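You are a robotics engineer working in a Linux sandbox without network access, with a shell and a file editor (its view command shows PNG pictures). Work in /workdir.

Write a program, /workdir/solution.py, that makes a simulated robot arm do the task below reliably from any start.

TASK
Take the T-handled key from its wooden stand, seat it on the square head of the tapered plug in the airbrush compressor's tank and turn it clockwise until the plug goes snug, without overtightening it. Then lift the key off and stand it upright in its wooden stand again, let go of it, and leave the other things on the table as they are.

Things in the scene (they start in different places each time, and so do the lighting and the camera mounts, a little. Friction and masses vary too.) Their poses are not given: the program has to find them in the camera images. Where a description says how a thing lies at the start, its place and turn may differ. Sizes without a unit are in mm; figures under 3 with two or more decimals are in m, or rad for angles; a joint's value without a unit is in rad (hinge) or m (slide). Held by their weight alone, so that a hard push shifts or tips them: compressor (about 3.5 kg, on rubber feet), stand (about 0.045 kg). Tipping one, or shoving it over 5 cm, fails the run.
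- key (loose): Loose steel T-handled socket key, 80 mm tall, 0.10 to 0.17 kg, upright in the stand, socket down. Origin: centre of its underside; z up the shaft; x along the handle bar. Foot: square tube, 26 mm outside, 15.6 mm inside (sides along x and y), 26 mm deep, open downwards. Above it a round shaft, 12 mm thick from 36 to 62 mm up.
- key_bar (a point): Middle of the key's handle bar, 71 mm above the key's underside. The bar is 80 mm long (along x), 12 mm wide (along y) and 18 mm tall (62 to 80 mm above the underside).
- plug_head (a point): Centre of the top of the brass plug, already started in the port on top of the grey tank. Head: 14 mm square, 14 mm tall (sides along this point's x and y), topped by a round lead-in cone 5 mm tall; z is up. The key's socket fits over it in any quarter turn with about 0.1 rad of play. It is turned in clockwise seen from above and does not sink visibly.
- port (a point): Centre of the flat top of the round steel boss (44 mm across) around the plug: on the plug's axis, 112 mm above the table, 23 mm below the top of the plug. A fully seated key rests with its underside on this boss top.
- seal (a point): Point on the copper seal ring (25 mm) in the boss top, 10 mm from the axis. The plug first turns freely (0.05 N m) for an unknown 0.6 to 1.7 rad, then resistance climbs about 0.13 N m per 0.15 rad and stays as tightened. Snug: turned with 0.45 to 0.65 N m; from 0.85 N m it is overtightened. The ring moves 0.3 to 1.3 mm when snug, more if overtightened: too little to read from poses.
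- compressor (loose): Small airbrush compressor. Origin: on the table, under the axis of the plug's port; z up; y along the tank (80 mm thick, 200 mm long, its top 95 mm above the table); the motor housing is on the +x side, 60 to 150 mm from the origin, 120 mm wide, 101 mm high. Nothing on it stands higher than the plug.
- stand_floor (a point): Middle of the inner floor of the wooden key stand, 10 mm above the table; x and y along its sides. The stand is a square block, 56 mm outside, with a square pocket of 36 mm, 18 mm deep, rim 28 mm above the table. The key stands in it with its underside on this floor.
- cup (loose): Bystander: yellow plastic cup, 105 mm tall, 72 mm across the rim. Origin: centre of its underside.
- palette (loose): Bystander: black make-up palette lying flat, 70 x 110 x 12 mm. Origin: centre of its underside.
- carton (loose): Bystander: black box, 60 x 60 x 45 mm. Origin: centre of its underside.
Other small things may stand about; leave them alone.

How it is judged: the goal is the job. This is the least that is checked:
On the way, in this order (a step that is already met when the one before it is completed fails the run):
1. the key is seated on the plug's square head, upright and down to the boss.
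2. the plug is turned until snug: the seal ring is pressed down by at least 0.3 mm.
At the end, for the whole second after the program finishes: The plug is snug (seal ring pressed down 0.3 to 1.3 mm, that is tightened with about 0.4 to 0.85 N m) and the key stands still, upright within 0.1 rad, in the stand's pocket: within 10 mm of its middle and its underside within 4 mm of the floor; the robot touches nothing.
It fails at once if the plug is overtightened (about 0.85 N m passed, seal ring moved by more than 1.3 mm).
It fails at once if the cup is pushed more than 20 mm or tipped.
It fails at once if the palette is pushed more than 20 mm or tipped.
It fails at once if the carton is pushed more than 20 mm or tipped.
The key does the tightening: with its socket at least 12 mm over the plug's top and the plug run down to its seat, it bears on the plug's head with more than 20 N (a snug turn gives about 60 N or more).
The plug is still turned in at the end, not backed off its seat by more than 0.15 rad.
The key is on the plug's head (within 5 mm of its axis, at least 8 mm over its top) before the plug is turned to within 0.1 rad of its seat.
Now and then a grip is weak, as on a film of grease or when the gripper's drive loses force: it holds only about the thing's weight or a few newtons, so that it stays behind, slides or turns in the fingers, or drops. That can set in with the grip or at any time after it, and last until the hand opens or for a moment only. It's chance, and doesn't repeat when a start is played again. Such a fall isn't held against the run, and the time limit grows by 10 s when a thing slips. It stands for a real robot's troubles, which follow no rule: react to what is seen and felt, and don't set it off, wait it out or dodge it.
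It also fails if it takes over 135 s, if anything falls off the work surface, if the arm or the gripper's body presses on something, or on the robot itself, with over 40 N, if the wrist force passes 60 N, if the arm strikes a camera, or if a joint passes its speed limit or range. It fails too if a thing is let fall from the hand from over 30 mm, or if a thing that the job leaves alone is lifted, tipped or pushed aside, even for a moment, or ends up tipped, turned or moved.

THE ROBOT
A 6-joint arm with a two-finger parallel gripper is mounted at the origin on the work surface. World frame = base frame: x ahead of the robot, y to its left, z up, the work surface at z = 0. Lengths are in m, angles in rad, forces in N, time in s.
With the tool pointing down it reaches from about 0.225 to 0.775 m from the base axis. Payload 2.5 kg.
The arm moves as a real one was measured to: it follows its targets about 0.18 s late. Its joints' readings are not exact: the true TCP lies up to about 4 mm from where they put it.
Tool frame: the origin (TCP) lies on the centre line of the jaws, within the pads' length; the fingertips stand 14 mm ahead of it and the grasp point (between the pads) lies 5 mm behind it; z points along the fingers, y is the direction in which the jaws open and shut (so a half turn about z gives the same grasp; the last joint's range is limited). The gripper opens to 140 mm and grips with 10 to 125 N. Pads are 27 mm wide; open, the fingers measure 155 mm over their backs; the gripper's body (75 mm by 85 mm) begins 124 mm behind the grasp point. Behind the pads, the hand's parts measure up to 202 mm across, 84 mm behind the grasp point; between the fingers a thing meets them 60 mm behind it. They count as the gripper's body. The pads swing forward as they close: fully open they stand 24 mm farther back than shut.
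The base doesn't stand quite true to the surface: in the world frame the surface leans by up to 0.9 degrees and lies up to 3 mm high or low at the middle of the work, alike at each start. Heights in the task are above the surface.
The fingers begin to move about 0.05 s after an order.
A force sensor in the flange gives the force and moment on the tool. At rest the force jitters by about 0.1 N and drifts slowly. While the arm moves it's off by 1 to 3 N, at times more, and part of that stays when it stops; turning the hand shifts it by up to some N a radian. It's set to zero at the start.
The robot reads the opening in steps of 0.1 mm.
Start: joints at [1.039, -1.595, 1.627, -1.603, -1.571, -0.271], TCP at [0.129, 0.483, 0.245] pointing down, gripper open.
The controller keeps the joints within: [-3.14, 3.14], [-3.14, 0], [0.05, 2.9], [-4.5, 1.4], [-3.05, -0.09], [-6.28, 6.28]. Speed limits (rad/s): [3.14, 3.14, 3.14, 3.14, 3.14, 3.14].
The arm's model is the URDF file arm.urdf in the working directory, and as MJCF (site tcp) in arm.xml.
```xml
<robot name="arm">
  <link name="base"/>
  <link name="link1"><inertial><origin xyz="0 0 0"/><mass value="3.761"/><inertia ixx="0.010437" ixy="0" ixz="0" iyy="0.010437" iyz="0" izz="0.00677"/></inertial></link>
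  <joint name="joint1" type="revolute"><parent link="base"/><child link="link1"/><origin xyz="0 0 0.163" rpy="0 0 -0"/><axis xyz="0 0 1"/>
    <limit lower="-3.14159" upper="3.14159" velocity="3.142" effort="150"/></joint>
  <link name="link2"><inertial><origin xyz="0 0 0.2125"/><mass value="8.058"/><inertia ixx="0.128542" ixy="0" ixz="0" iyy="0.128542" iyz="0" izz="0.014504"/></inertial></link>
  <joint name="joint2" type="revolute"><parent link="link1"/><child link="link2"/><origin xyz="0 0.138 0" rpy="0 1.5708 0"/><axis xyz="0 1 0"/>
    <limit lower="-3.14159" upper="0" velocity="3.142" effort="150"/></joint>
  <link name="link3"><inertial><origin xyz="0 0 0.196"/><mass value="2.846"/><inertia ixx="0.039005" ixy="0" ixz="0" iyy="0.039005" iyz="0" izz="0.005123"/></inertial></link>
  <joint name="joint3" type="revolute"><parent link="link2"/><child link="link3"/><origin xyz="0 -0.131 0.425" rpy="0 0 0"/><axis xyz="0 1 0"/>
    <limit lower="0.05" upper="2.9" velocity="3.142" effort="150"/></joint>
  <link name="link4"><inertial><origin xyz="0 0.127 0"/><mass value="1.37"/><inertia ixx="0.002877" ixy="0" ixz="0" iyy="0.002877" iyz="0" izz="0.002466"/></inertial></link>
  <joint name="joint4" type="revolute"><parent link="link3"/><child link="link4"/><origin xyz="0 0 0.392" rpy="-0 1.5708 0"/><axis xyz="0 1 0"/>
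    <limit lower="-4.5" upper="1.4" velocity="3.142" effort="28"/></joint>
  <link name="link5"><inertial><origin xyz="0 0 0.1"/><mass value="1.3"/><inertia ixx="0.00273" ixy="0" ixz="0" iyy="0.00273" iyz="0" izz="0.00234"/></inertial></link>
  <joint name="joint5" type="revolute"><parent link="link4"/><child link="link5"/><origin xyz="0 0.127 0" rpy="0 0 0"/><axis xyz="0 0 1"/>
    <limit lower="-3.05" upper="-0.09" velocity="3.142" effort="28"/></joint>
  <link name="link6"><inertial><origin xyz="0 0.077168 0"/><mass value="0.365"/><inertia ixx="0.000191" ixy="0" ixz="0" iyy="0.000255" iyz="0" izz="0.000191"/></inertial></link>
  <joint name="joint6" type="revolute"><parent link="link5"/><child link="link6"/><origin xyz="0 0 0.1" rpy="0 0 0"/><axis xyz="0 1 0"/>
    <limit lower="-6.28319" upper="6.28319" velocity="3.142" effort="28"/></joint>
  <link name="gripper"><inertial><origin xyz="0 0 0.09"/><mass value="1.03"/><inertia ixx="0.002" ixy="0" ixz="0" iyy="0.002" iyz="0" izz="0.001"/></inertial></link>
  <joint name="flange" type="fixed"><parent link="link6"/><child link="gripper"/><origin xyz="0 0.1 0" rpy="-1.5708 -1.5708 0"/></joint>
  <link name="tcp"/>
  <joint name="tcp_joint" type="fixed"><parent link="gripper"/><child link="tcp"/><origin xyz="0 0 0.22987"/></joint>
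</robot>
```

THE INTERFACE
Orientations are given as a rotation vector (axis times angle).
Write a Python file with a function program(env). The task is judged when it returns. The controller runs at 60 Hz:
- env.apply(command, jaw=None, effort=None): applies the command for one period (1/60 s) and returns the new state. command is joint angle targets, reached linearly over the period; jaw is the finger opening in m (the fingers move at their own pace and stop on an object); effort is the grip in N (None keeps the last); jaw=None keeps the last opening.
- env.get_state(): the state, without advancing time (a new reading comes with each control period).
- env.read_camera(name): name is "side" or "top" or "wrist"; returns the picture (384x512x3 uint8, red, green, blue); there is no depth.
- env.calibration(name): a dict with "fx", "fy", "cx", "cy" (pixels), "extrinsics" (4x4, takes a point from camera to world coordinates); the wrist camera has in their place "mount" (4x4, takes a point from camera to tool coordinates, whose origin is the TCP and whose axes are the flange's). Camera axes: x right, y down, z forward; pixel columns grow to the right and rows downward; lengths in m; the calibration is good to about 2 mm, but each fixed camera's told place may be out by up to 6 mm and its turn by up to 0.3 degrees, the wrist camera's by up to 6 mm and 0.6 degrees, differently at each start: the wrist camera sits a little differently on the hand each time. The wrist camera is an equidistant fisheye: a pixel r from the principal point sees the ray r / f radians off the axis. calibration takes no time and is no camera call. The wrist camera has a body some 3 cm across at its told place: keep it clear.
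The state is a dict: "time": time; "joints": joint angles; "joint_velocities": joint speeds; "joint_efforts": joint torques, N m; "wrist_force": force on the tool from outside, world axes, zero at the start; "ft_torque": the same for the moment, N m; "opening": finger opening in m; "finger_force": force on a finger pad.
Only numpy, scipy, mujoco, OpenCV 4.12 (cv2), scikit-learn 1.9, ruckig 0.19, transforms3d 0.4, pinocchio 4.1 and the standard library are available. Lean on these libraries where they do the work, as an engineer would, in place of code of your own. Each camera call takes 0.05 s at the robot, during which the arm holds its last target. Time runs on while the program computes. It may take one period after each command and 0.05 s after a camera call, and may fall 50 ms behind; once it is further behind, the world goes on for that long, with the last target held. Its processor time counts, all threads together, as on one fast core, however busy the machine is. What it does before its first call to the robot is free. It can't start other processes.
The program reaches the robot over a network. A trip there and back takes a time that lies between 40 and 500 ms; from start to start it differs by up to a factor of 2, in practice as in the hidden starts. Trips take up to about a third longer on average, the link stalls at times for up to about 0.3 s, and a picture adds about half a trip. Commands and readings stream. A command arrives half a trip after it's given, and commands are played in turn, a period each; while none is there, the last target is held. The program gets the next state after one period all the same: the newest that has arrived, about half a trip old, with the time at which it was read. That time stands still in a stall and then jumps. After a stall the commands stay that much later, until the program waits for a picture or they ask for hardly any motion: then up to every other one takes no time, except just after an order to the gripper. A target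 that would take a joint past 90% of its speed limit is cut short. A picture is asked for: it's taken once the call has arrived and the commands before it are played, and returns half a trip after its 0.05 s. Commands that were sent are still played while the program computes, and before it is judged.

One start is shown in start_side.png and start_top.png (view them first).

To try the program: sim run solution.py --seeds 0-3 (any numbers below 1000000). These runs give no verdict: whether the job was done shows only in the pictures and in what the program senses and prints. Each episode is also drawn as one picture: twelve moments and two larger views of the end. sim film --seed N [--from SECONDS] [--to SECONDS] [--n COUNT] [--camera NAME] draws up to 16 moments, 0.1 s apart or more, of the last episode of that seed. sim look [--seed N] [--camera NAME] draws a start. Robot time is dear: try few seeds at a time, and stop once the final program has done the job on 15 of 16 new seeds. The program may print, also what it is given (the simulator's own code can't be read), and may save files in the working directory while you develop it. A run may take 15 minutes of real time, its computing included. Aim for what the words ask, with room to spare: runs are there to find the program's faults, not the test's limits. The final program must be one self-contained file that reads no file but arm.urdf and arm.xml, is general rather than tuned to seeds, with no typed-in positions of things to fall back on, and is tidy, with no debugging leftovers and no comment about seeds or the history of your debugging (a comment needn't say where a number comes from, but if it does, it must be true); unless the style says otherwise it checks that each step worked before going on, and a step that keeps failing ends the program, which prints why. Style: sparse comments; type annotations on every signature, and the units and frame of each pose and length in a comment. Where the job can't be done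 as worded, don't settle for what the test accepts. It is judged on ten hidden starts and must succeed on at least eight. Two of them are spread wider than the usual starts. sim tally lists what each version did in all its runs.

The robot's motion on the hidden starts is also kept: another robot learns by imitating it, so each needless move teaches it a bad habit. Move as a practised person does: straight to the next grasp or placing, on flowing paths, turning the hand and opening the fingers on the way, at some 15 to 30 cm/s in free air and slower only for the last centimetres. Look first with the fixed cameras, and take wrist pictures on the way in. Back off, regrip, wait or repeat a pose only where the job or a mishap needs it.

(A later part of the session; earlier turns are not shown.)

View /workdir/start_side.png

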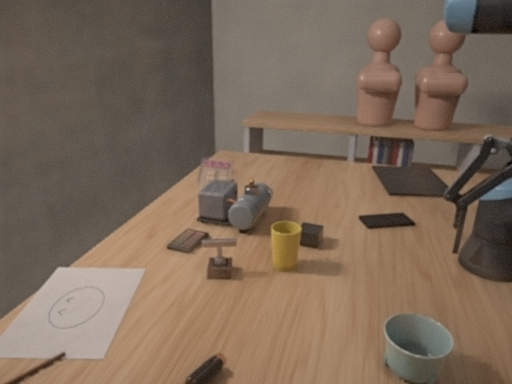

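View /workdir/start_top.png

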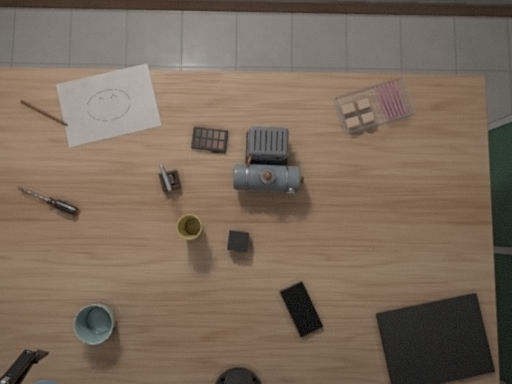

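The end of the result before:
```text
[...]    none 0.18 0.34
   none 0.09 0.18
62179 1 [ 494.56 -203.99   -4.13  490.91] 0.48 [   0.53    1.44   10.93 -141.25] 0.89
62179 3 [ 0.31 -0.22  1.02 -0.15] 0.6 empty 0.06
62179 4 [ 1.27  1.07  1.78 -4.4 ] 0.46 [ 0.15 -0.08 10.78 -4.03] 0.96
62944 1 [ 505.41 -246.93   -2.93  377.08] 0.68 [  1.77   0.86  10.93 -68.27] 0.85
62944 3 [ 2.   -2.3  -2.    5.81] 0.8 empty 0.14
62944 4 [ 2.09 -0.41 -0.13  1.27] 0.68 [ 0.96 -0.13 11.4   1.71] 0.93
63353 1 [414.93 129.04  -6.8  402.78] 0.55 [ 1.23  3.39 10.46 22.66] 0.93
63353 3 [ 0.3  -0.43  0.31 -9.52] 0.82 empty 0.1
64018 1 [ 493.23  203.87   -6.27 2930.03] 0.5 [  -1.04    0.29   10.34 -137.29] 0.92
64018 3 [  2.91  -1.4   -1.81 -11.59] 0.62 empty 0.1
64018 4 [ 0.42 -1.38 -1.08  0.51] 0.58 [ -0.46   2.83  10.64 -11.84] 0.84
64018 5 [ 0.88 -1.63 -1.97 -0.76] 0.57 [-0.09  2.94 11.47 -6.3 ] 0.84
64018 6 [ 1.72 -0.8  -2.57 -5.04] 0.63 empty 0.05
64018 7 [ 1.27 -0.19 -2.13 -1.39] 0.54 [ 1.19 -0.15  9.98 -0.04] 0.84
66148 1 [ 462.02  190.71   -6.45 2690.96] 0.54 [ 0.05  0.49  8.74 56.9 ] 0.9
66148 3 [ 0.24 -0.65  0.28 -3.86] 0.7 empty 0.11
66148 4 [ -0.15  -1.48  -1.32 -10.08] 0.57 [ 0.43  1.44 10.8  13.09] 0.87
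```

```bash
cd /workdir; cat > dev/drop.py <<'E'
import mujoco,numpy as np,collections
from scipy.spatial.transform import Rotation as R
rng=np.random.default_rng(0)
def model(stand):
    st='<body pos="0 0 0"><freejoint/><geom type="box" size=".028 .028 .005" pos="0 0 .005" density="700"/>'+''.join(f'<geom type="box" size="{a} {b} .009" pos="{x} {y} .019" density="700"/>' for a,b,x,y in((.005,.028,.023,0),(.005,.028,-.023,0),(.018,.005,0,.023),(.018,.005,0,-.023)))+'</body>' if stand else ''
    return mujoco.MjModel.from_xml_string(f'''<mujoco><option timestep="0.001" cone="elliptic"/><default><geom friction="0.6" solref="0.005 1"/></default><worldbody><geom type="plane" size="1 1 1"/>
<body><freejoint/><geom type="box" size=".013 .013 .013" pos="0 0 .013" mass=".04"/><geom type="cylinder" size=".006 .018" pos="0 0 .044" mass=".025"/><geom type="box" size=".04 .006 .009" pos="0 0 .071" mass=".07"/></body>{st}</worldbody></mujoco>''')
for name,stand,h,v,j in(('carry',0,.15,.27,0),('slow',0,.15,.1,0),('over stand',1,.07,0.02,.003),('leaving stand',1,.11,.1,.008)):
    m=model(stand);C=collections.Counter();ds=[]
    for i in range(120):
        d=mujoco.MjData(m);d.qpos[:3]=[*rng.normal(0,j,2),h];d.qpos[3:7]=R.from_euler('zyx',[rng.normal(0,.1),rng.normal(0,.04),rng.normal(0,.01)]).as_quat(scalar_first=True)
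        a=np.pi/2+rng.normal(0,.5);d.qvel[:2]=v*np.cos(a),v*np.sin(a);d.qvel[3:6]=rng.normal(0,.3,3)
        mujoco.mj_step(m,d,2000);M=d.xmat[1].reshape(3,3);z=M[2]
        k='upright' if z[2]>.98 else 'flat' if abs(z[1])>.97 else 'on bar end' if abs(z[0])>.85 else 'leaning'
        if stand and k=='upright': k+=' z%d'%round(d.xpos[1,2]*1e3)
        C[k]+=1;ds.append(np.hypot(*d.xipos[1,:2]))
    print(name,dict(C),np.percentile(ds,[50,95]).round(3))
E
python dev/drop.py
```

```bash
cd /workdir; python - <<'E'
s=open('dev/act.py').read()
s=s.replace("stand_seen < 0.45","stand_seen < 0.3").replace("key_seen > 0.6","key_seen > 0.5")
s=s.replace("""        if seen > 0.45 and np.linalg.norm(stand[:2] - self.stand[:2]) > 0.004:
            self.stand = np.r_[stand[:2], self.stand[2], stand[3]]
        arm.move((self.over(self.stand, 0.115, yaw), 0.2), (self.over(self.stand, STAND_RIM + 0.01, yaw), 0.2),
                 (self.over(self.stand, STAND_FLOOR + 0.004, yaw), 0.07), blend=0.4)
""","""        sure = seen > 0.3 and np.linalg.norm(stand[:2] - self.stand[:2]) < 0.005
        if seen > 0.3:
            self.stand[:2] = (self.stand[:2] + stand[:2]) / 2 if sure else stand[:2]
        slow_from = STAND_FLOOR + 0.004 if sure and abs(self.held[1] - GRIP_HEIGHT) < 0.005 else STAND_RIM + 0.003
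        arm.move((self.over(self.stand, 0.115, yaw), 0.2), (self.over(self.stand, STAND_RIM + 0.012, yaw), 0.2),
                 (self.over(self.stand, slow_from, yaw), 0.07), blend=0.4)
""")
open('dev/act.py','w').write(s)
E
cat dev/see.py dev/act.py > solution.py; sim run dev/rec.py --seeds 8-15 | grep -v drawn
```

```text
carry {'flat': 15, 'on bar end': 46, 'upright': 59} [0.048 0.113]
slow {'on bar end': 44, 'flat': 30, 'upright': 46} [0.05  0.082]
over stand {'upright z10': 84, 'on bar end': 11, 'leaning': 17, 'flat': 8} [0.003 0.098]
leaving stand {'flat': 48, 'leaning': 35, 'upright z10': 4, 'on bar end': 16, 'upright z28': 17} [0.048 0.102]
```

```text
seed 8: ran (31.07 s, 0.43 s of it while the program computed)
  peaks (forces smoothed over 0.04 s; joint_speed as a share of its limit): {'wrist_N': 25.54, 'joint_speed': 0.31}
  printed:
    stand [ 0.4405  0.1649 -0.0064  2.9755] 0.6085873246192932 key [-0.0004 -0.0003  0.0088 -0.0916] 0.8925914168357849
    held [0.0002 0.0499 0.0028] 0.725
    port [ 0.452  -0.1957  0.113   0.8081] 1.0
    touch 0.004 15.1167
    tight 0.48296934639777866 0.5569984065793514 2.4875239892862293 19.2083
    held [-0.0002  0.0521  0.0188] 0.675
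    stand again [-0.      0.0009 -0.0031  0.0013] 0.7864665985107422
    touch 0.0071 27.6417
    stand [ 0.4391  0.165  -0.0056  2.9829] 0.6397050023078918 key [ 3.4000e-03  2.0000e-04  9.7000e-03 -6.3014e+00] 0.8950425982475281
    LOG data/run_21588881.pkl
    WEAK [] 0
seed 9: ran (28.97 s, 0.43 s of it while the program computed)
  peaks (forces smoothed over 0.04 s; joint_speed as a share of its limit): {'wrist_N': 21.34, 'joint_speed': 0.36}
  printed:
    stand [ 0.4946 -0.2038 -0.0042  0.4887] 0.48597365617752075 key [ 0.0005  0.0012  0.0109 -0.138 ] 0.8934136629104614
    held [0.0002 0.0567 0.0083] 0.925
    port [0.5917 0.196  0.1058 0.9504] 1.0
    touch -0.0019 16.9333
    tight 0.5327485708781887 0.5530279373224838 1.535075619962719 19.6083
    held [0.0004 0.0557 0.0289] 0.8
    stand again [ 0.0011 -0.0002  0.0044 -0.0028] 0.5920879244804382
    touch 0.0013 25.6417
    stand [ 0.4961 -0.2031 -0.002   0.4868] 0.4642082452774048 key [-5.000e-04 -5.000e-04  1.120e-02 -1.568e+00] 0.9561975598335266
    LOG data/run_21588546.pkl
    WEAK [] 0
seed 10: ran (29.32 s, 0.39 s of it while the program computed)
  peaks (forces smoothed over 0.04 s; joint_speed as a share of its limit): {'wrist_N': 27.75, 'joint_speed': 0.59}
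  printed:
    stand [ 0.4149  0.129  -0.0068  0.403 ] 0.5468730330467224 key [0.0012 0.0034 0.0105 0.0242] 0.9336738586425781
    held [0.0004 0.0569 0.0086] 0.6
    port [ 0.5604 -0.2743  0.1105  0.0554] 1.0
    touch 0.0002 16.1083
    tight 0.4776276977253122 0.48367910939049885 2.015028724548135 19.2667
    held [0.0004 0.0615 0.025 ] 0.6
    stand again [ 0.0004 -0.0005  0.0015 -0.0037] 0.8192331790924072
    touch 0.0009 25.9333
    stand [ 0.4148  0.1273 -0.0087  0.4012] 0.6466090679168701 key [ 0.0000e+00  1.5000e-03  1.0700e-02 -4.7104e+00] 0.890591025352478
    LOG data/run_21588770.pkl
    WEAK [] 0
seed 11: ran (31.72 s, 0.41 s of it while the program computed)
  peaks (forces smoothed over 0.04 s; joint_speed as a share of its limit): {'wrist_N': 23.59, 'joint_speed': 0.59}
  printed:
    stand [ 0.4621  0.1906 -0.006   2.6871] 0.5413092970848083 key [0.     0.0006 0.0086 0.0596] 0.9028207063674927
    held [-0.      0.0707  0.0176] 0.95
    port [ 0.5644 -0.2189  0.1115  0.126 ] 1.0
    touch -0.0019 15.375
    tight 0.48355266487845494 0.5182779618852296 2.150558954598497 18.6583
    held [-0.      0.071   0.0226] 0.9
    stand again [-0.0002 -0.0002  0.0012  0.016 ] 0.6973327994346619
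    touch -0.0013 28.45
    stand [ 0.4622  0.1889 -0.0086  2.6866] 0.5554400086402893 key [-3.0000e-04  1.8000e-03  1.1000e-02 -6.2799e+00] 0.8601513504981995
    LOG data/run_21589378.pkl
    WEAK [5.58] 35
seed 12: ran (33.78 s, 0.38 s of it while the program computed)
  peaks (forces smoothed over 0.04 s; joint_speed as a share of its limit): {'wrist_N': 24.61, 'joint_speed': 0.49}
  printed:
    stand [ 0.5161 -0.1158 -0.0028  2.681 ] 0.5060670375823975 key [ 0.0011 -0.0025  0.0103 -0.1342] 0.8200789093971252
    held [-0.0005  0.0586  0.0068] 0.95
    port [ 0.4006  0.27    0.1111 -0.0093] 1.0
    touch None 18.3167
    Recovering: the key slid up in the fingers. 18.5167
    key on plug [ 0.0007  0.0005 -0.0008 -0.008 ] 0.8406655788421631
    touch -0.0005 21.6917
    tight 0.49129623132067163 0.5034306124276907 2.432207619101686 25.3333
    held [0.0005 0.0618 0.0159] 0.775
    stand again [ 0.0003 -0.0014 -0.0007 -0.0165] 0.6794440746307373
    touch 0.0057 30.45
    stand [ 5.1640e-01 -1.1630e-01 -2.3000e-03  2.6647e+00] 0.5297549366950989 key [ 2.0000e-03  6.0000e-04  1.0400e-02 -4.6953e+00] 0.8945246934890747
    LOG data/run_21593446.pkl
    WEAK [] 0
seed 13: ran (28.53 s, 0.39 s of it while the program computed)
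  peaks (forces smoothed over 0.04 s; joint_speed as a share of its limit): {'wrist_N': 22.35, 'joint_speed': 0.3}
  printed:
    stand [ 0.539  -0.1362 -0.0033  2.5416] 0.4848678708076477 key [ 0.0015 -0.0004  0.0097 -0.1348] 0.9306604862213135
    held [0.0003 0.057  0.0107] 0.8
    port [0.4754 0.1404 0.109  0.8326] 1.0
    touch -0.0034 16.325
    tight 0.4803414285737131 0.4977090289324001 1.8385898693574734 19.2417
    held [ 0.0002  0.0566 -0.0002] 0.6
    stand again [-0.0006 -0.0009  0.0009 -0.0194] 0.7689261436462402
    touch -0.0 25.2583
    stand [ 0.5382 -0.1353 -0.0056  2.5326] 0.6011044383049011 key [ 1.5000e-03  5.0000e-04  1.1400e-02 -3.1286e+00] 0.9466379284858704
    LOG data/run_21592562.pkl
    WEAK [] 0
seed 14: ran (30.51 s, 0.37 s of it while the program computed)
  peaks (forces smoothed over 0.04 s; joint_speed as a share of its limit): {'wrist_N': 17.24, 'joint_speed': 0.36}
  printed:
    stand [ 0.6253 -0.1638 -0.0038  0.2516] 0.4374229311943054 key [0.0017 0.0011 0.0105 0.0439] 0.7143950462341309
    held [-0.0005  0.0586  0.0263] 0.875
    port [0.5729 0.321  0.1077 0.9569] 1.0
    touch -0.0045 17.8167
    tight 0.4730911283673471 0.5426128245718882 1.822351950217978 20.7583
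    held [-0.0002  0.0581  0.0198] 0.825
    stand again [ 0.0007 -0.0006  0.0013  0.0006] 0.5569049119949341
    touch 0.0009 27.1667
    stand [ 0.6266 -0.1632 -0.0043  0.2505] 0.4710046052932739 key [ 7.0000e-04  1.0000e-03  1.0200e-02 -1.5631e+00] 0.8147366046905518
    LOG data/run_21592946.pkl
    WEAK [] 0
seed 15: ran (29.67 s, 0.38 s of it while the program computed)
  peaks (forces smoothed over 0.04 s; joint_speed as a share of its limit): {'wrist_N': 23.08, 'joint_speed': 0.61}
  printed:
    stand [ 0.4454  0.2307 -0.0061  2.9438] 0.4885966181755066 key [0.003  0.0023 0.0097 0.0164] 0.8172308206558228
    held [-0.0003  0.0582  0.007 ] 0.6
    port [ 0.455  -0.209   0.1132 -0.0069] 1.0
    touch -0.0019 16.6417
    tight 0.5190263410764585 0.5218998943815455 1.745257032852968 19.575
    held [-0.0003  0.0559  0.0222] 0.6
    stand again [ 0.0003 -0.0008  0.0031  0.0091] 0.7057188153266907
    touch 0.0001 26.15
    stand [ 0.4459  0.2297 -0.0068  2.9479] 0.5305436849594116 key [ 1.5000e-03  3.0000e-04  1.0200e-02 -6.2797e+00] 0.8734157085418701
    LOG data/run_21593561.pkl
    WEAK [] 0
8 run
```

```bash
cd /workdir; python dev/show.py 3446; cp data/m.png data/a.png; cat > dev/t9.py <<'E'
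from replay import *
ts=[]
for r in ('8881','3446','88770','9378'):
    d=load(glob.glob('data/run_*%s.pkl'%r)[0])
    for w,v0 in zip(d['W'],d['V']):
        if w['st']['opening']>.03: continue
        h,fo=fit_held(v0,d['M'],np.array([0,.058,0]));print(r,h*1e3,fo)
        v=View(v0.image,v0.lens,np.diag([1.,-1,-1,1])@d['M'],True);T=frame(np.array([h[0],0,.071-h[1],0,h[2],0]))@frame(np.array([0,0,-.071,0,0,0]))
        pl=[(T,box(.0382,.0047,.08),(0,0,255)),(T,box(.0125,.0125,.026),(0,255,0))]
        ts+=[tile(v,[0,0,.01],pl,75,5)[:,260:-260],tile(v,[0,0,.01],[],75,5,img=v.greyness()*2+50)[:,260:-260]]
sheet(ts,'data/m.png',8)
E
python dev/t9.py
```

View /workdir/data/m2.png

View /workdir/data/m.png

```text
8881 [ 0.15 49.93  2.84] 0.725
8881 [-0.33 52.85 19.38] 0.775
3446 [-0.5  58.64  6.79] 0.95
3446 [ 0.5  61.83 15.94] 0.775
88770 [ 0.35 56.85  8.63] 0.6
88770 [ 0.4  61.45 24.95] 0.6
9378 [-0.03 70.67 17.57] 0.95
9378 [-0.   70.96 21.44] 0.9
```

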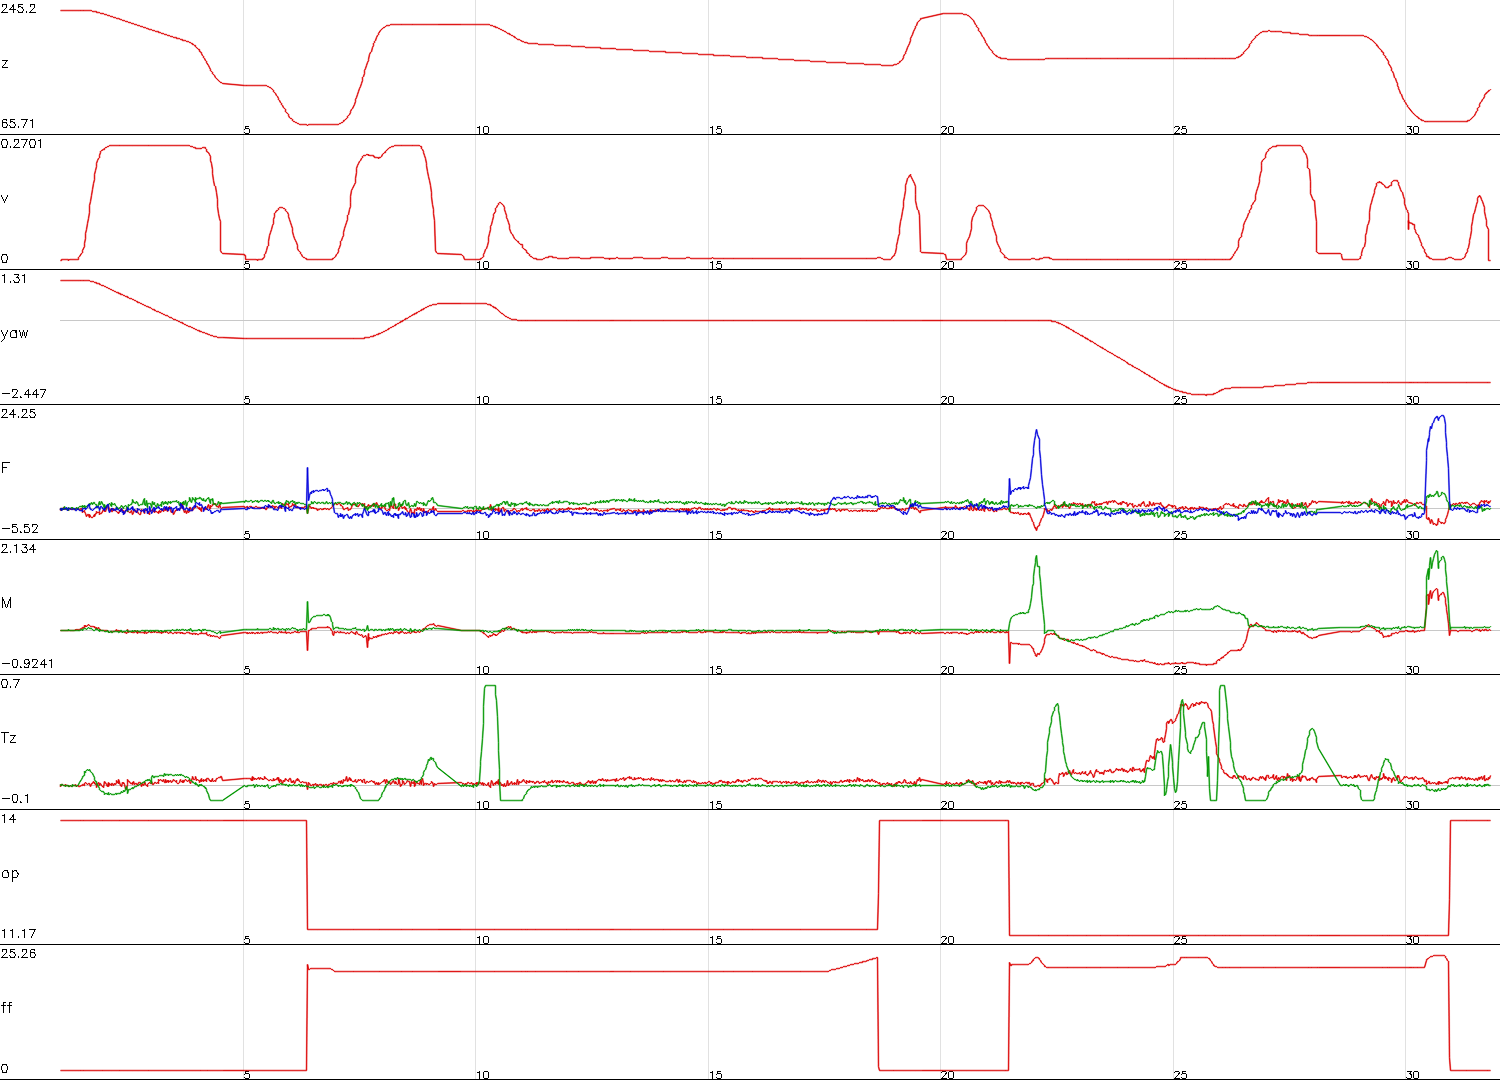

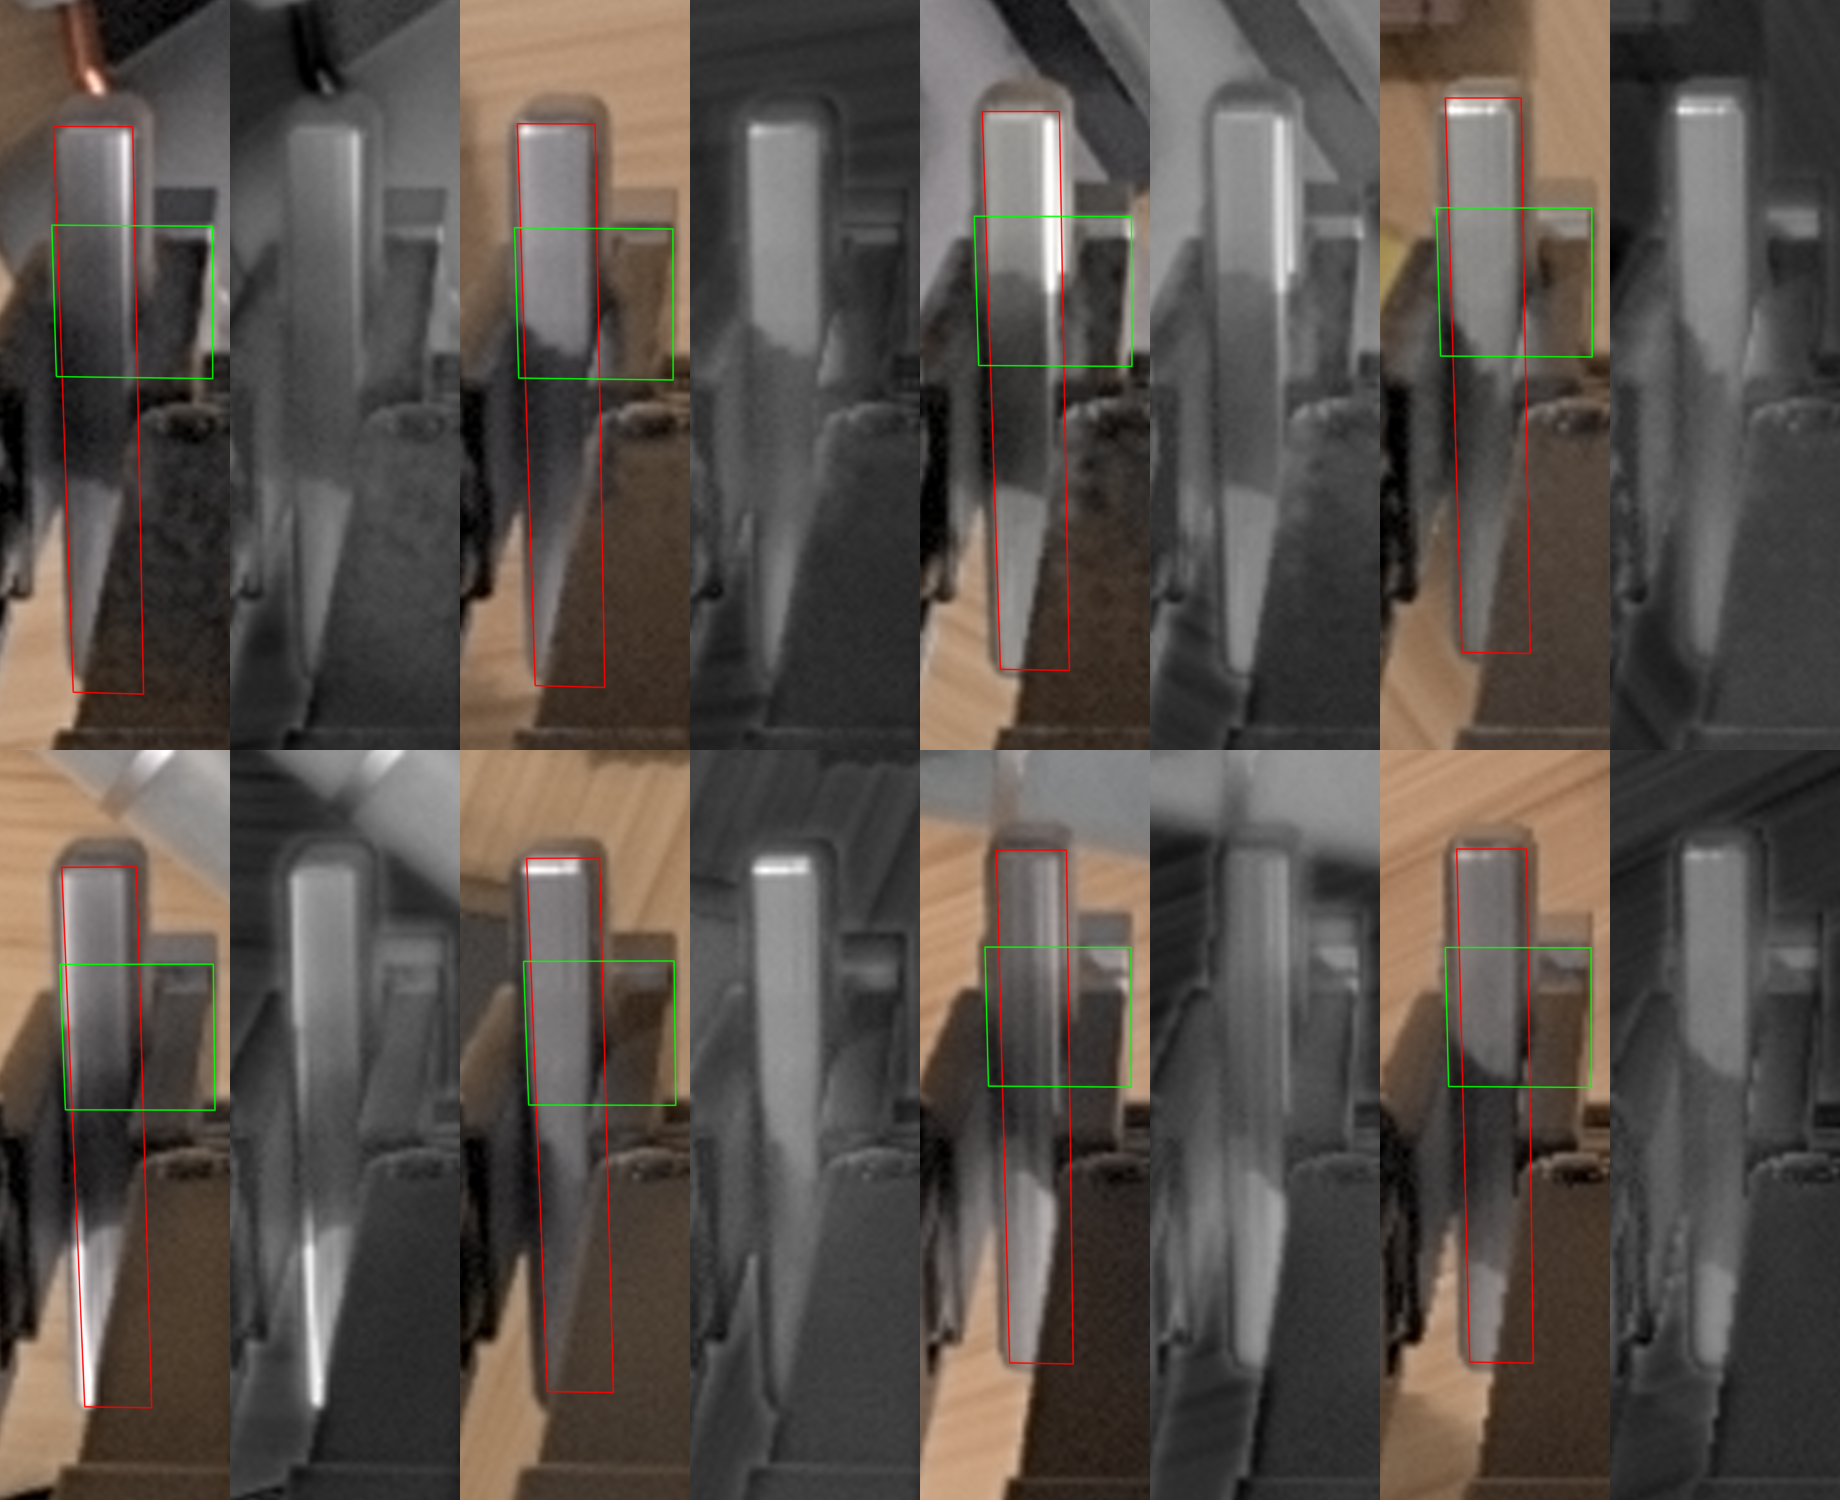

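```bash
cd /workdir; python - <<'E'
s=open('dev/see.py').read()
s=s.replace("0.0214 * np.cos(a), 0.0214 * np.sin(a)","0.02155 * np.cos(a), 0.02155 * np.sin(a)").replace("DEPTH_TOLERANCE = 0.008  # m","DEPTH_TOLERANCE = 0.009  # m")
open('dev/see.py','w').write(s)
s=open('dev/act.py').read()
s=s.replace("""        if seen > 0.35 and np.any(abs(held - self.held) > [0.002, 0.004, 0.05]):""","""        if seen > 0.35 and (held[1] > self.held[1] + 0.004 or abs(held[2] - self.held[2]) > 0.06):""").replace("> expected - DEPTH_TOLERANCE:","> expected - DEPTH_TOLERANCE - 0.003:")
open('dev/act.py','w').write(s)
E
cat dev/see.py dev/act.py > solution.py
cat > dev/stage.py <<'E'
# development only: stages a fallen key on the table
import sys;sys.path.insert(0,'/workdir/dev');sys.path.insert(0,'/workdir')
import rec,solution,pickle,time
from solution import *
def free_spot(job,top,margin=0.0):
    xy=grid(np.array([.5,0]),.45,.005);c=top.plan(xy,.03)+12;w=np.median(c.reshape(-1,3),0)
    bad=(abs(np.log(c[...,2]/c[...,0]*w[0]/w[2]))>.15)|(c[...,0]<.5*w[0])
    dist=cv2.distanceTransform((~bad).astype('u1'),cv2.DIST_L2,3)*.005
    ok=(abs(np.linalg.norm(xy,axis=-1)-.5)<.12)&(xy[...,0]>.3)
    sc=np.minimum(dist,.13-margin)*ok-.05*np.linalg.norm(xy-job.stand[:2],axis=-1);return xy.reshape(-1,2)[sc.argmax()]
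def put(job,spot,yaw):
    a=job.arm;P=np.r_[spot,job.stand[2]]
    a.move((a.hand+up(.14),.2),(job.over(P,.15,yaw),FAST),(job.over(P,.03,yaw),.2),(job.over(P,.006,yaw),.08))
    t=a.lower(job.over(P,0,yaw)[2],a.unloaded());a.go_to_height(t);job.release()
def knock(job,how):
    a=job.arm;h=a.hand.copy()
    if how=='flat':
        a.move((h+up(.025),.1));d=np.r_[heading(h[3]+np.pi/2),0,0,0];a.move((a.hand+d*.05,.06))
    if how=='end':
        d=np.r_[heading(h[3]),0,0,0];a.move((h+up(.06),.15),(h+up(.06)-d*.07,.15));a.jaw=0.;a.move((h+up(.024)-d*.07,.1));a.move((a.hand+d*.045,.06))
    a.move((np.r_[a.hand[:2],.22,a.hand[3:]],.2));a.jaw=OPEN_JAW
E
cat > dev/col2.py <<'E'
from stage import *
HOW=open('/workdir/dev/how').read().strip()
def prog(env):
    job=Job(env);a=job.arm;top=View(env.pics[0]['im'].astype('f4'),env.cal['top'],env.cal['top']['extrinsics'],False)
    job.grasp(job.find_key());spot=free_spot(job,top);yaw=np.random.default_rng().uniform(-1,1);put(job,spot,yaw);print(spot,yaw)
    def looks():
        a.move((np.r_[spot-.09*heading(0),.2,0,0],FAST));a.picture('wrist');a.move((np.r_[spot-.06*heading(1.2),.14,1.2,0],FAST));a.picture('wrist')
    h=a.hand.copy();a.move((h+up(.12),.2));looks();a.move((h+up(.1),.2),(h,.15));knock(job,HOW);looks()
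solution.program=prog
program=rec.program
E
sed -i '1i import sys;sys.path.insert(0,"/workdir/dev")' dev/col2.py
echo flat > dev/how; sim run dev/col2.py --seeds 16-16 | grep -v drawn; echo end > dev/how; sim run dev/col2.py --seeds 17-18 | grep -v drawn
```

```text
seed 16: ran (27.59 s, 0.26 s of it while the program computed)
  peaks (forces smoothed over 0.04 s; joint_speed as a share of its limit): {'wrist_N': 21.23, 'joint_speed': 0.51}
  printed:
    stand [ 0.5571 -0.1773 -0.003   0.4156] 0.5780766010284424 key [ 0.0023  0.0002  0.0104 -0.0861] 0.8562600612640381
    [ 0.48 -0.32] -0.6028942354690532
    LOG data/run_21606492.pkl
    WEAK [] 0
1 run
seed 17: ran (27.17 s, 0.28 s of it while the program computed)
  peaks (forces smoothed over 0.04 s; joint_speed as a share of its limit): {'wrist_N': 24.13, 'joint_speed': 0.57}
  printed:
    stand [ 0.439   0.3236 -0.0088  0.1322] 0.5473874807357788 key [-0.0019  0.0004  0.0089 -0.1264] 0.8675992488861084
    [0.475 0.205] 0.6764689652546432
    LOG data/run_21609943.pkl
    WEAK [] 0
seed 18: ran (27.81 s, 0.27 s of it while the program computed)
  peaks (forces smoothed over 0.04 s; joint_speed as a share of its limit): {'wrist_N': 20.87, 'joint_speed': 0.5}
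  printed:
    stand [ 0.4621 -0.1086 -0.0025  0.0786] 0.643841028213501 key [-7.000e-04 -1.000e-04  9.600e-03  1.515e-01] 0.9051687717437744
    [ 0.525 -0.245] -0.597724880939321
    LOG data/run_21610060.pkl
    WEAK [] 0
2 run
```

```bash
cd /workdir; cat > dev/t12.py <<'E'
from replay import *
ts=[]
for r,sp in (('6492',(.48,-.32)),('9943',(.475,.205)),('10060',(.525,-.245))):
    d=load(glob.glob('data/run_*%s.pkl'%r)[0])
    for v in d['V'][4:6]:
        c=[*sp,.02];ts+=[tile(v,c,[],85,2),tile(v,c,[],85,2,img=v.greyness()*3+50),tile(v,c,[],85,2,img=(v.purpleness()-np.median(v.purpleness()))*700+60)]
sheet(ts,'data/m.png',6)
E
python dev/t12.py
```

View /workdir/data/m.png

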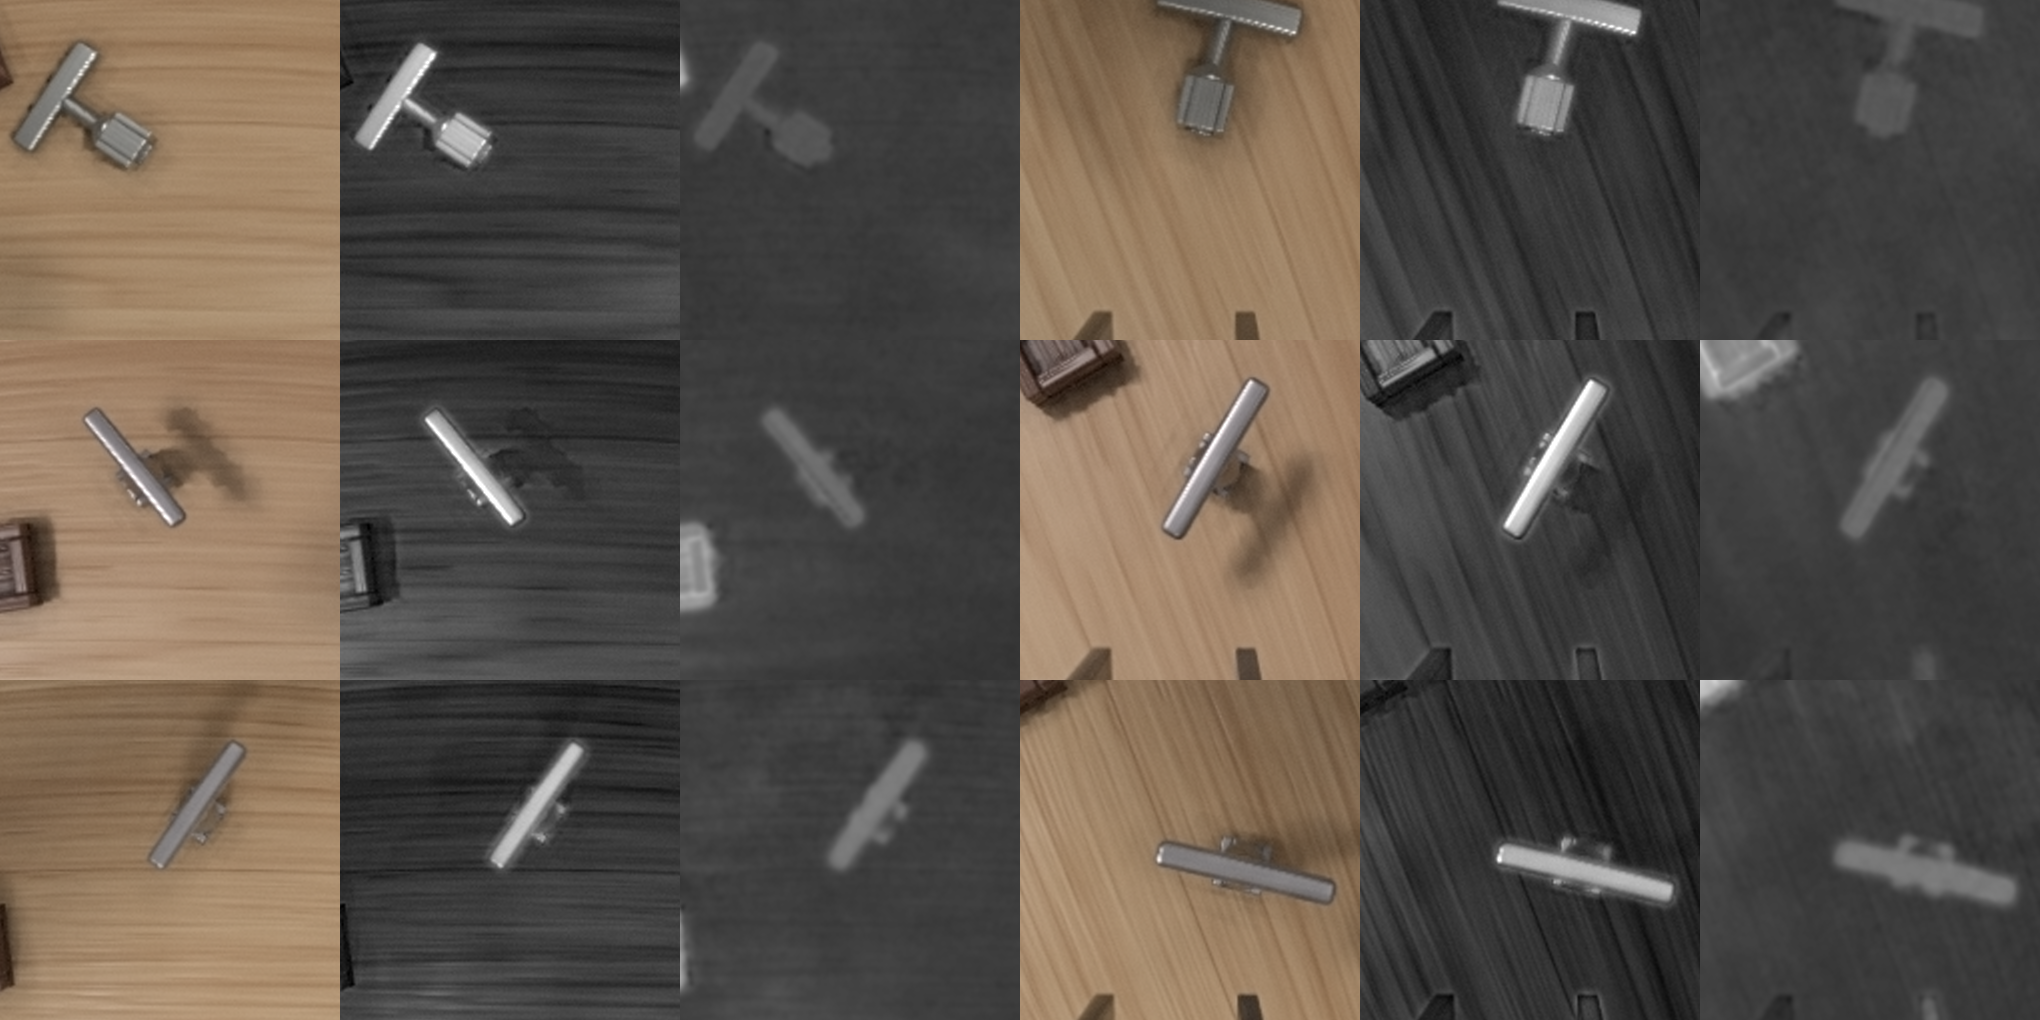

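```bash
cd /workdir; python - <<'E'
s=open('dev/drop.py').read()
exec(s[:s.index('for name')].replace('friction="0.6"','friction="0.4"'))
for h,v,j in((.06,.01,.002),(.10,.03,.003),(.12,.1,.005)):
    m=model(1);C=collections.Counter()
    for i in range(80):
        d=mujoco.MjData(m);d.qpos[:3]=[*rng.normal(0,j,2),h];d.qpos[3:7]=R.from_euler('zyx',[rng.normal(0,.1),rng.normal(0,.03),rng.normal(0,.01)]).as_quat(scalar_first=True)
        a=np.pi/2+rng.normal(0,.5);d.qvel[:2]=v*np.cos(a),v*np.sin(a);d.qvel[3:6]=rng.normal(0,.15,3)
        mujoco.mj_step(m,d,2000);z=d.xmat[1].reshape(3,3)[2]
        k='upright%d'%round(d.xpos[1,2]*1e3) if z[2]>.99 else 'flat' if abs(z[1])>.97 else 'end' if abs(abs(z[0])-.917)<.02 else 'leaning'
        C[k]+=1
        if k=='leaning' and C[k]<9: print('   ',z.round(2),((d.xpos[1]-d.xpos[2])*1e3).round(0),'stand up',d.xmat[2][8].round(2))
    print(h,dict(C))
E
```

```text
    [ 0.97 -0.12  0.21] [18.  5. 26.] stand up 1.0
0.06 {'upright10': 78, 'leaning': 1, 'flat': 1}
    [ 0.    0.78 -0.62] [ 9.  1. 54.] stand up 1.0
    [-1.   -0.   -0.02] [-7.  4. 41.] stand up 1.0
    [0.98 0.   0.2 ] [18.  2. 27.] stand up 1.0
    [-1.    0.   -0.02] [-7. -0. 41.] stand up 1.0
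    [-1.    0.   -0.02] [-7.  3. 41.] stand up 1.0
    [-1.    0.   -0.02] [-7. -3. 41.] stand up 1.0
    [ 0.    0.78 -0.62] [ 2. -5. 54.] stand up 1.0
    [ 0.    0.78 -0.62] [-4. -9. 54.] stand up 1.0
0.1 {'flat': 16, 'upright10': 47, 'leaning': 17}
    [-0.    0.78 -0.62] [ -4. -11.  54.] stand up 1.0
    [ 0.    0.78 -0.62] [ 0. -9. 54.] stand up 1.0
    [-0.    0.78 -0.62] [-0. -8. 54.] stand up 1.0
    [ 0.    0.78 -0.62] [10.  5. 54.] stand up 1.0
    [-0.   -0.78 -0.62] [-4. 12. 54.] stand up 1.0
    [-0.    0.78 -0.62] [-4. -9. 54.] stand up 1.0
    [ 0.   -0.78 -0.62] [-15.  -8.  54.] stand up 1.0
    [-0.    0.78 -0.62] [-5. -6. 54.] stand up 1.0
0.12 {'flat': 33, 'upright28': 19, 'leaning': 25, 'end': 1, 'upright10': 2}
```

```bash
cd /workdir; cat > dev/t13.py <<'E'
from replay import *
from plot import plot
ims=[]
for f in sorted(glob.glob('data/run_215[89]*')):
    d=pickle.load(open(f,'rb'));S=[l[3] for l in d['log']];t=np.array([s['time'] for s in S]);tz=np.array([s['ft_torque'][2] for s in S]);e=np.array([s['joint_efforts'][5] for s in S]);v=np.array([s['joint_velocities'][5] for s in S])
    k=np.convolve(tz,np.ones(9)/9,'same').argmax();I=range(k-230,k+60);a=Arm.__new__(Arm);est=[];e2=[]
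    for i in I:
        a.states=S[i-59:i+1];est.append(a.torque())
        tt,fi=np.unique(t[i-89:i+1],return_index=True);fi=fi+i-89
        dt=np.diff(tt);r=(tz-e)[fi];x=(r[1:]+r[:-1])/2+MODEL.dof_armature[-1]*np.diff(v[fi])/dt
        e2.append(np.median(tz[i-2:i+1])-np.median(x))
    plot(t[I],[(f[-9:-4],np.clip(np.c_[est,e2,tz[I]-np.median(tz[k-260:k-230]-e[k-260:k-230]),e[I]],-.05,.65))],'data/p0.png',W=900,H=260);ims.append(cv2.imread('data/p0.png'))
sheet(ims,'data/m2.png',2)
E
python dev/t13.py
```

View /workdir/data/m2.png

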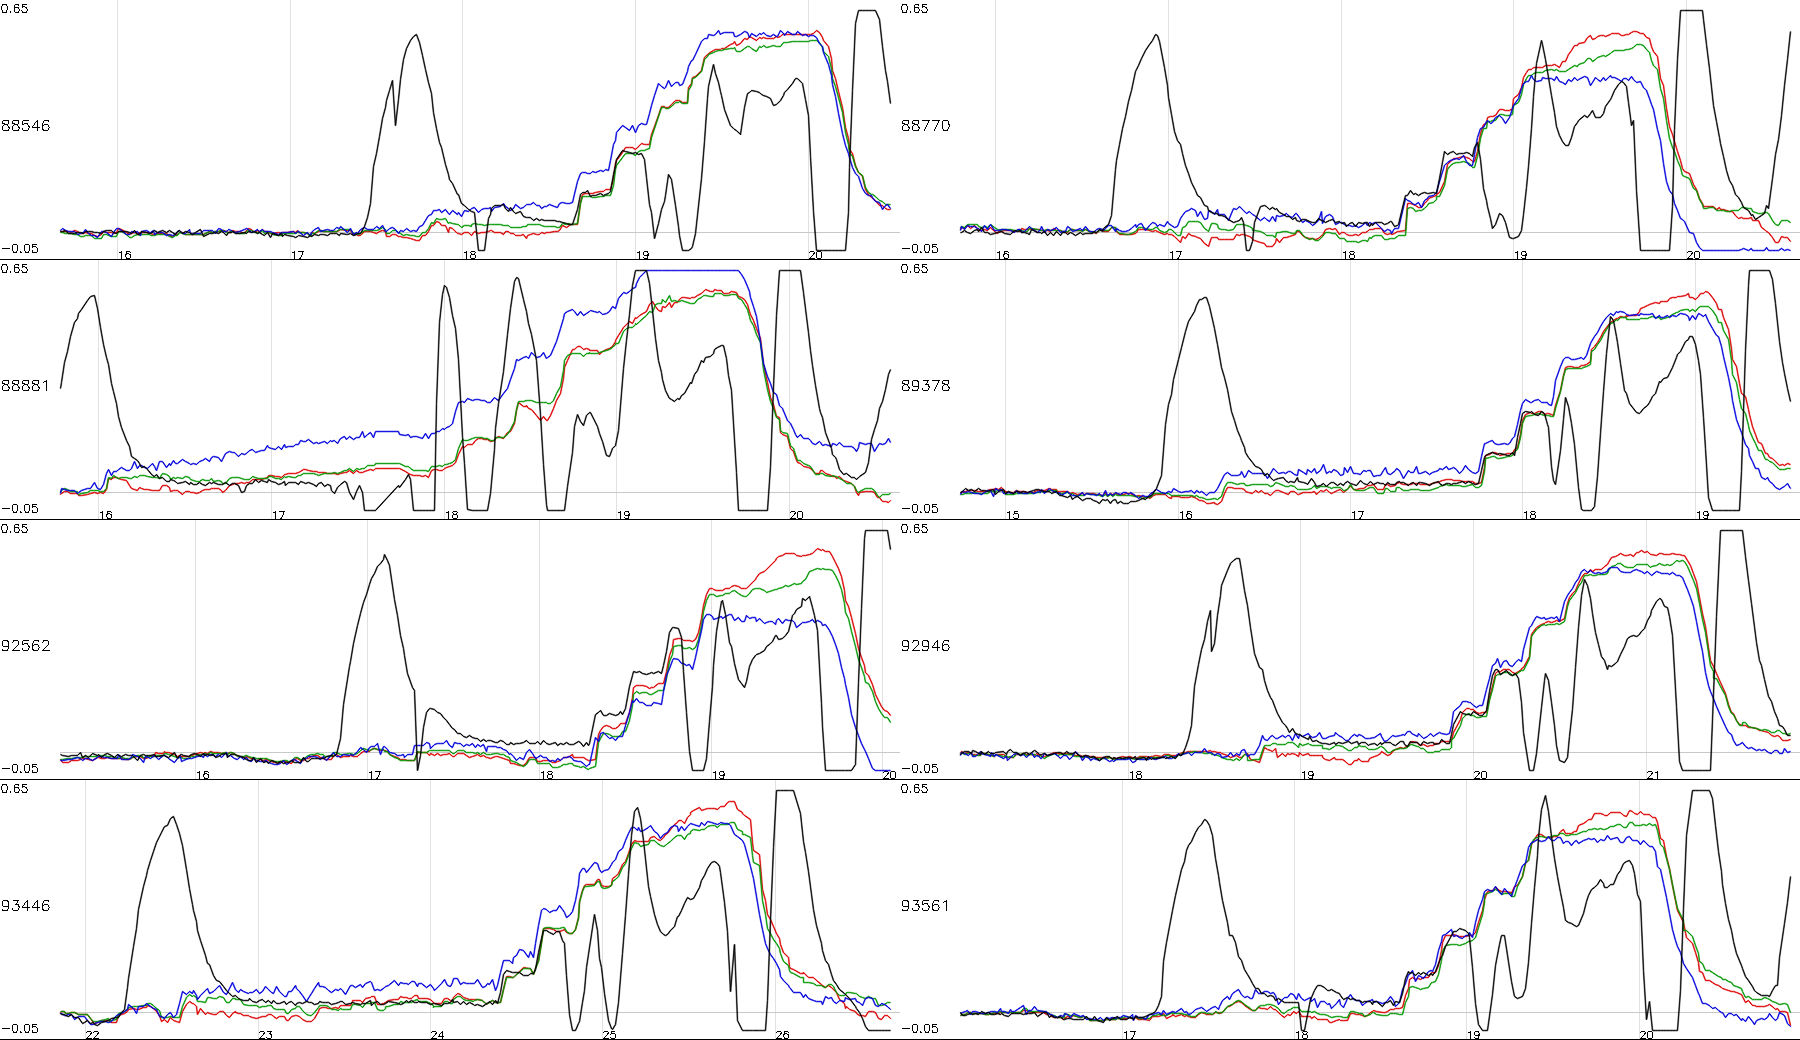

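```bash
cd /workdir; cat > dev/t14.py <<'E'
from replay import *
for f in sorted(glob.glob('data/run_215[89]*')):
    d=pickle.load(open(f,'rb'));S=[l[3] for l in d['log']];t,fi=np.unique([s['time'] for s in S],return_index=True);S=[S[i] for i in fi];tz=np.array([s['ft_torque'][2] for s in S]);e=np.array([s['joint_efforts'][5] for s in S]);v=np.array([s['joint_velocities'][5] for s in S]);q=np.array([s['joints'][5] for s in S])
    k=np.convolve(tz,np.ones(9)/9,'same').argmax();I=slice(k-200,k+25);al=np.gradient(v,t);vq=np.gradient(q,t)
    A=np.c_[al,v,q-q[k],q*0+1][I];y=(e-tz)[I];r=least_squares(lambda x:A@x-y,np.zeros(4),loss='cauchy',f_scale=.02);print(r.x.round(3).tolist(),np.median(abs(r.fun)).round(3),np.polyfit(v[I],vq[I],1))
E
python dev/t14.py
```

```text
[0.205, -0.023, -0.039, -0.075] 0.013 [1.01 0.  ]
[0.204, -0.029, 0.038, 0.066] 0.014 [ 1.01 -0.  ]
[0.207, -0.036, -0.061, -0.119] 0.017 [1.01 0.  ]
[0.209, -0.029, 0.003, -0.016] 0.013 [1.01 0.  ]
[0.201, -0.017, 0.068, 0.121] 0.011 [ 1.01 -0.  ]
[0.206, -0.025, -0.008, -0.008] 0.013 [ 1.01 -0.  ]
[0.202, -0.043, -0.015, -0.05] 0.017 [1.01 0.  ]
[0.207, -0.009, 0.013, 0.079] 0.013 [1.01 0.  ]
```

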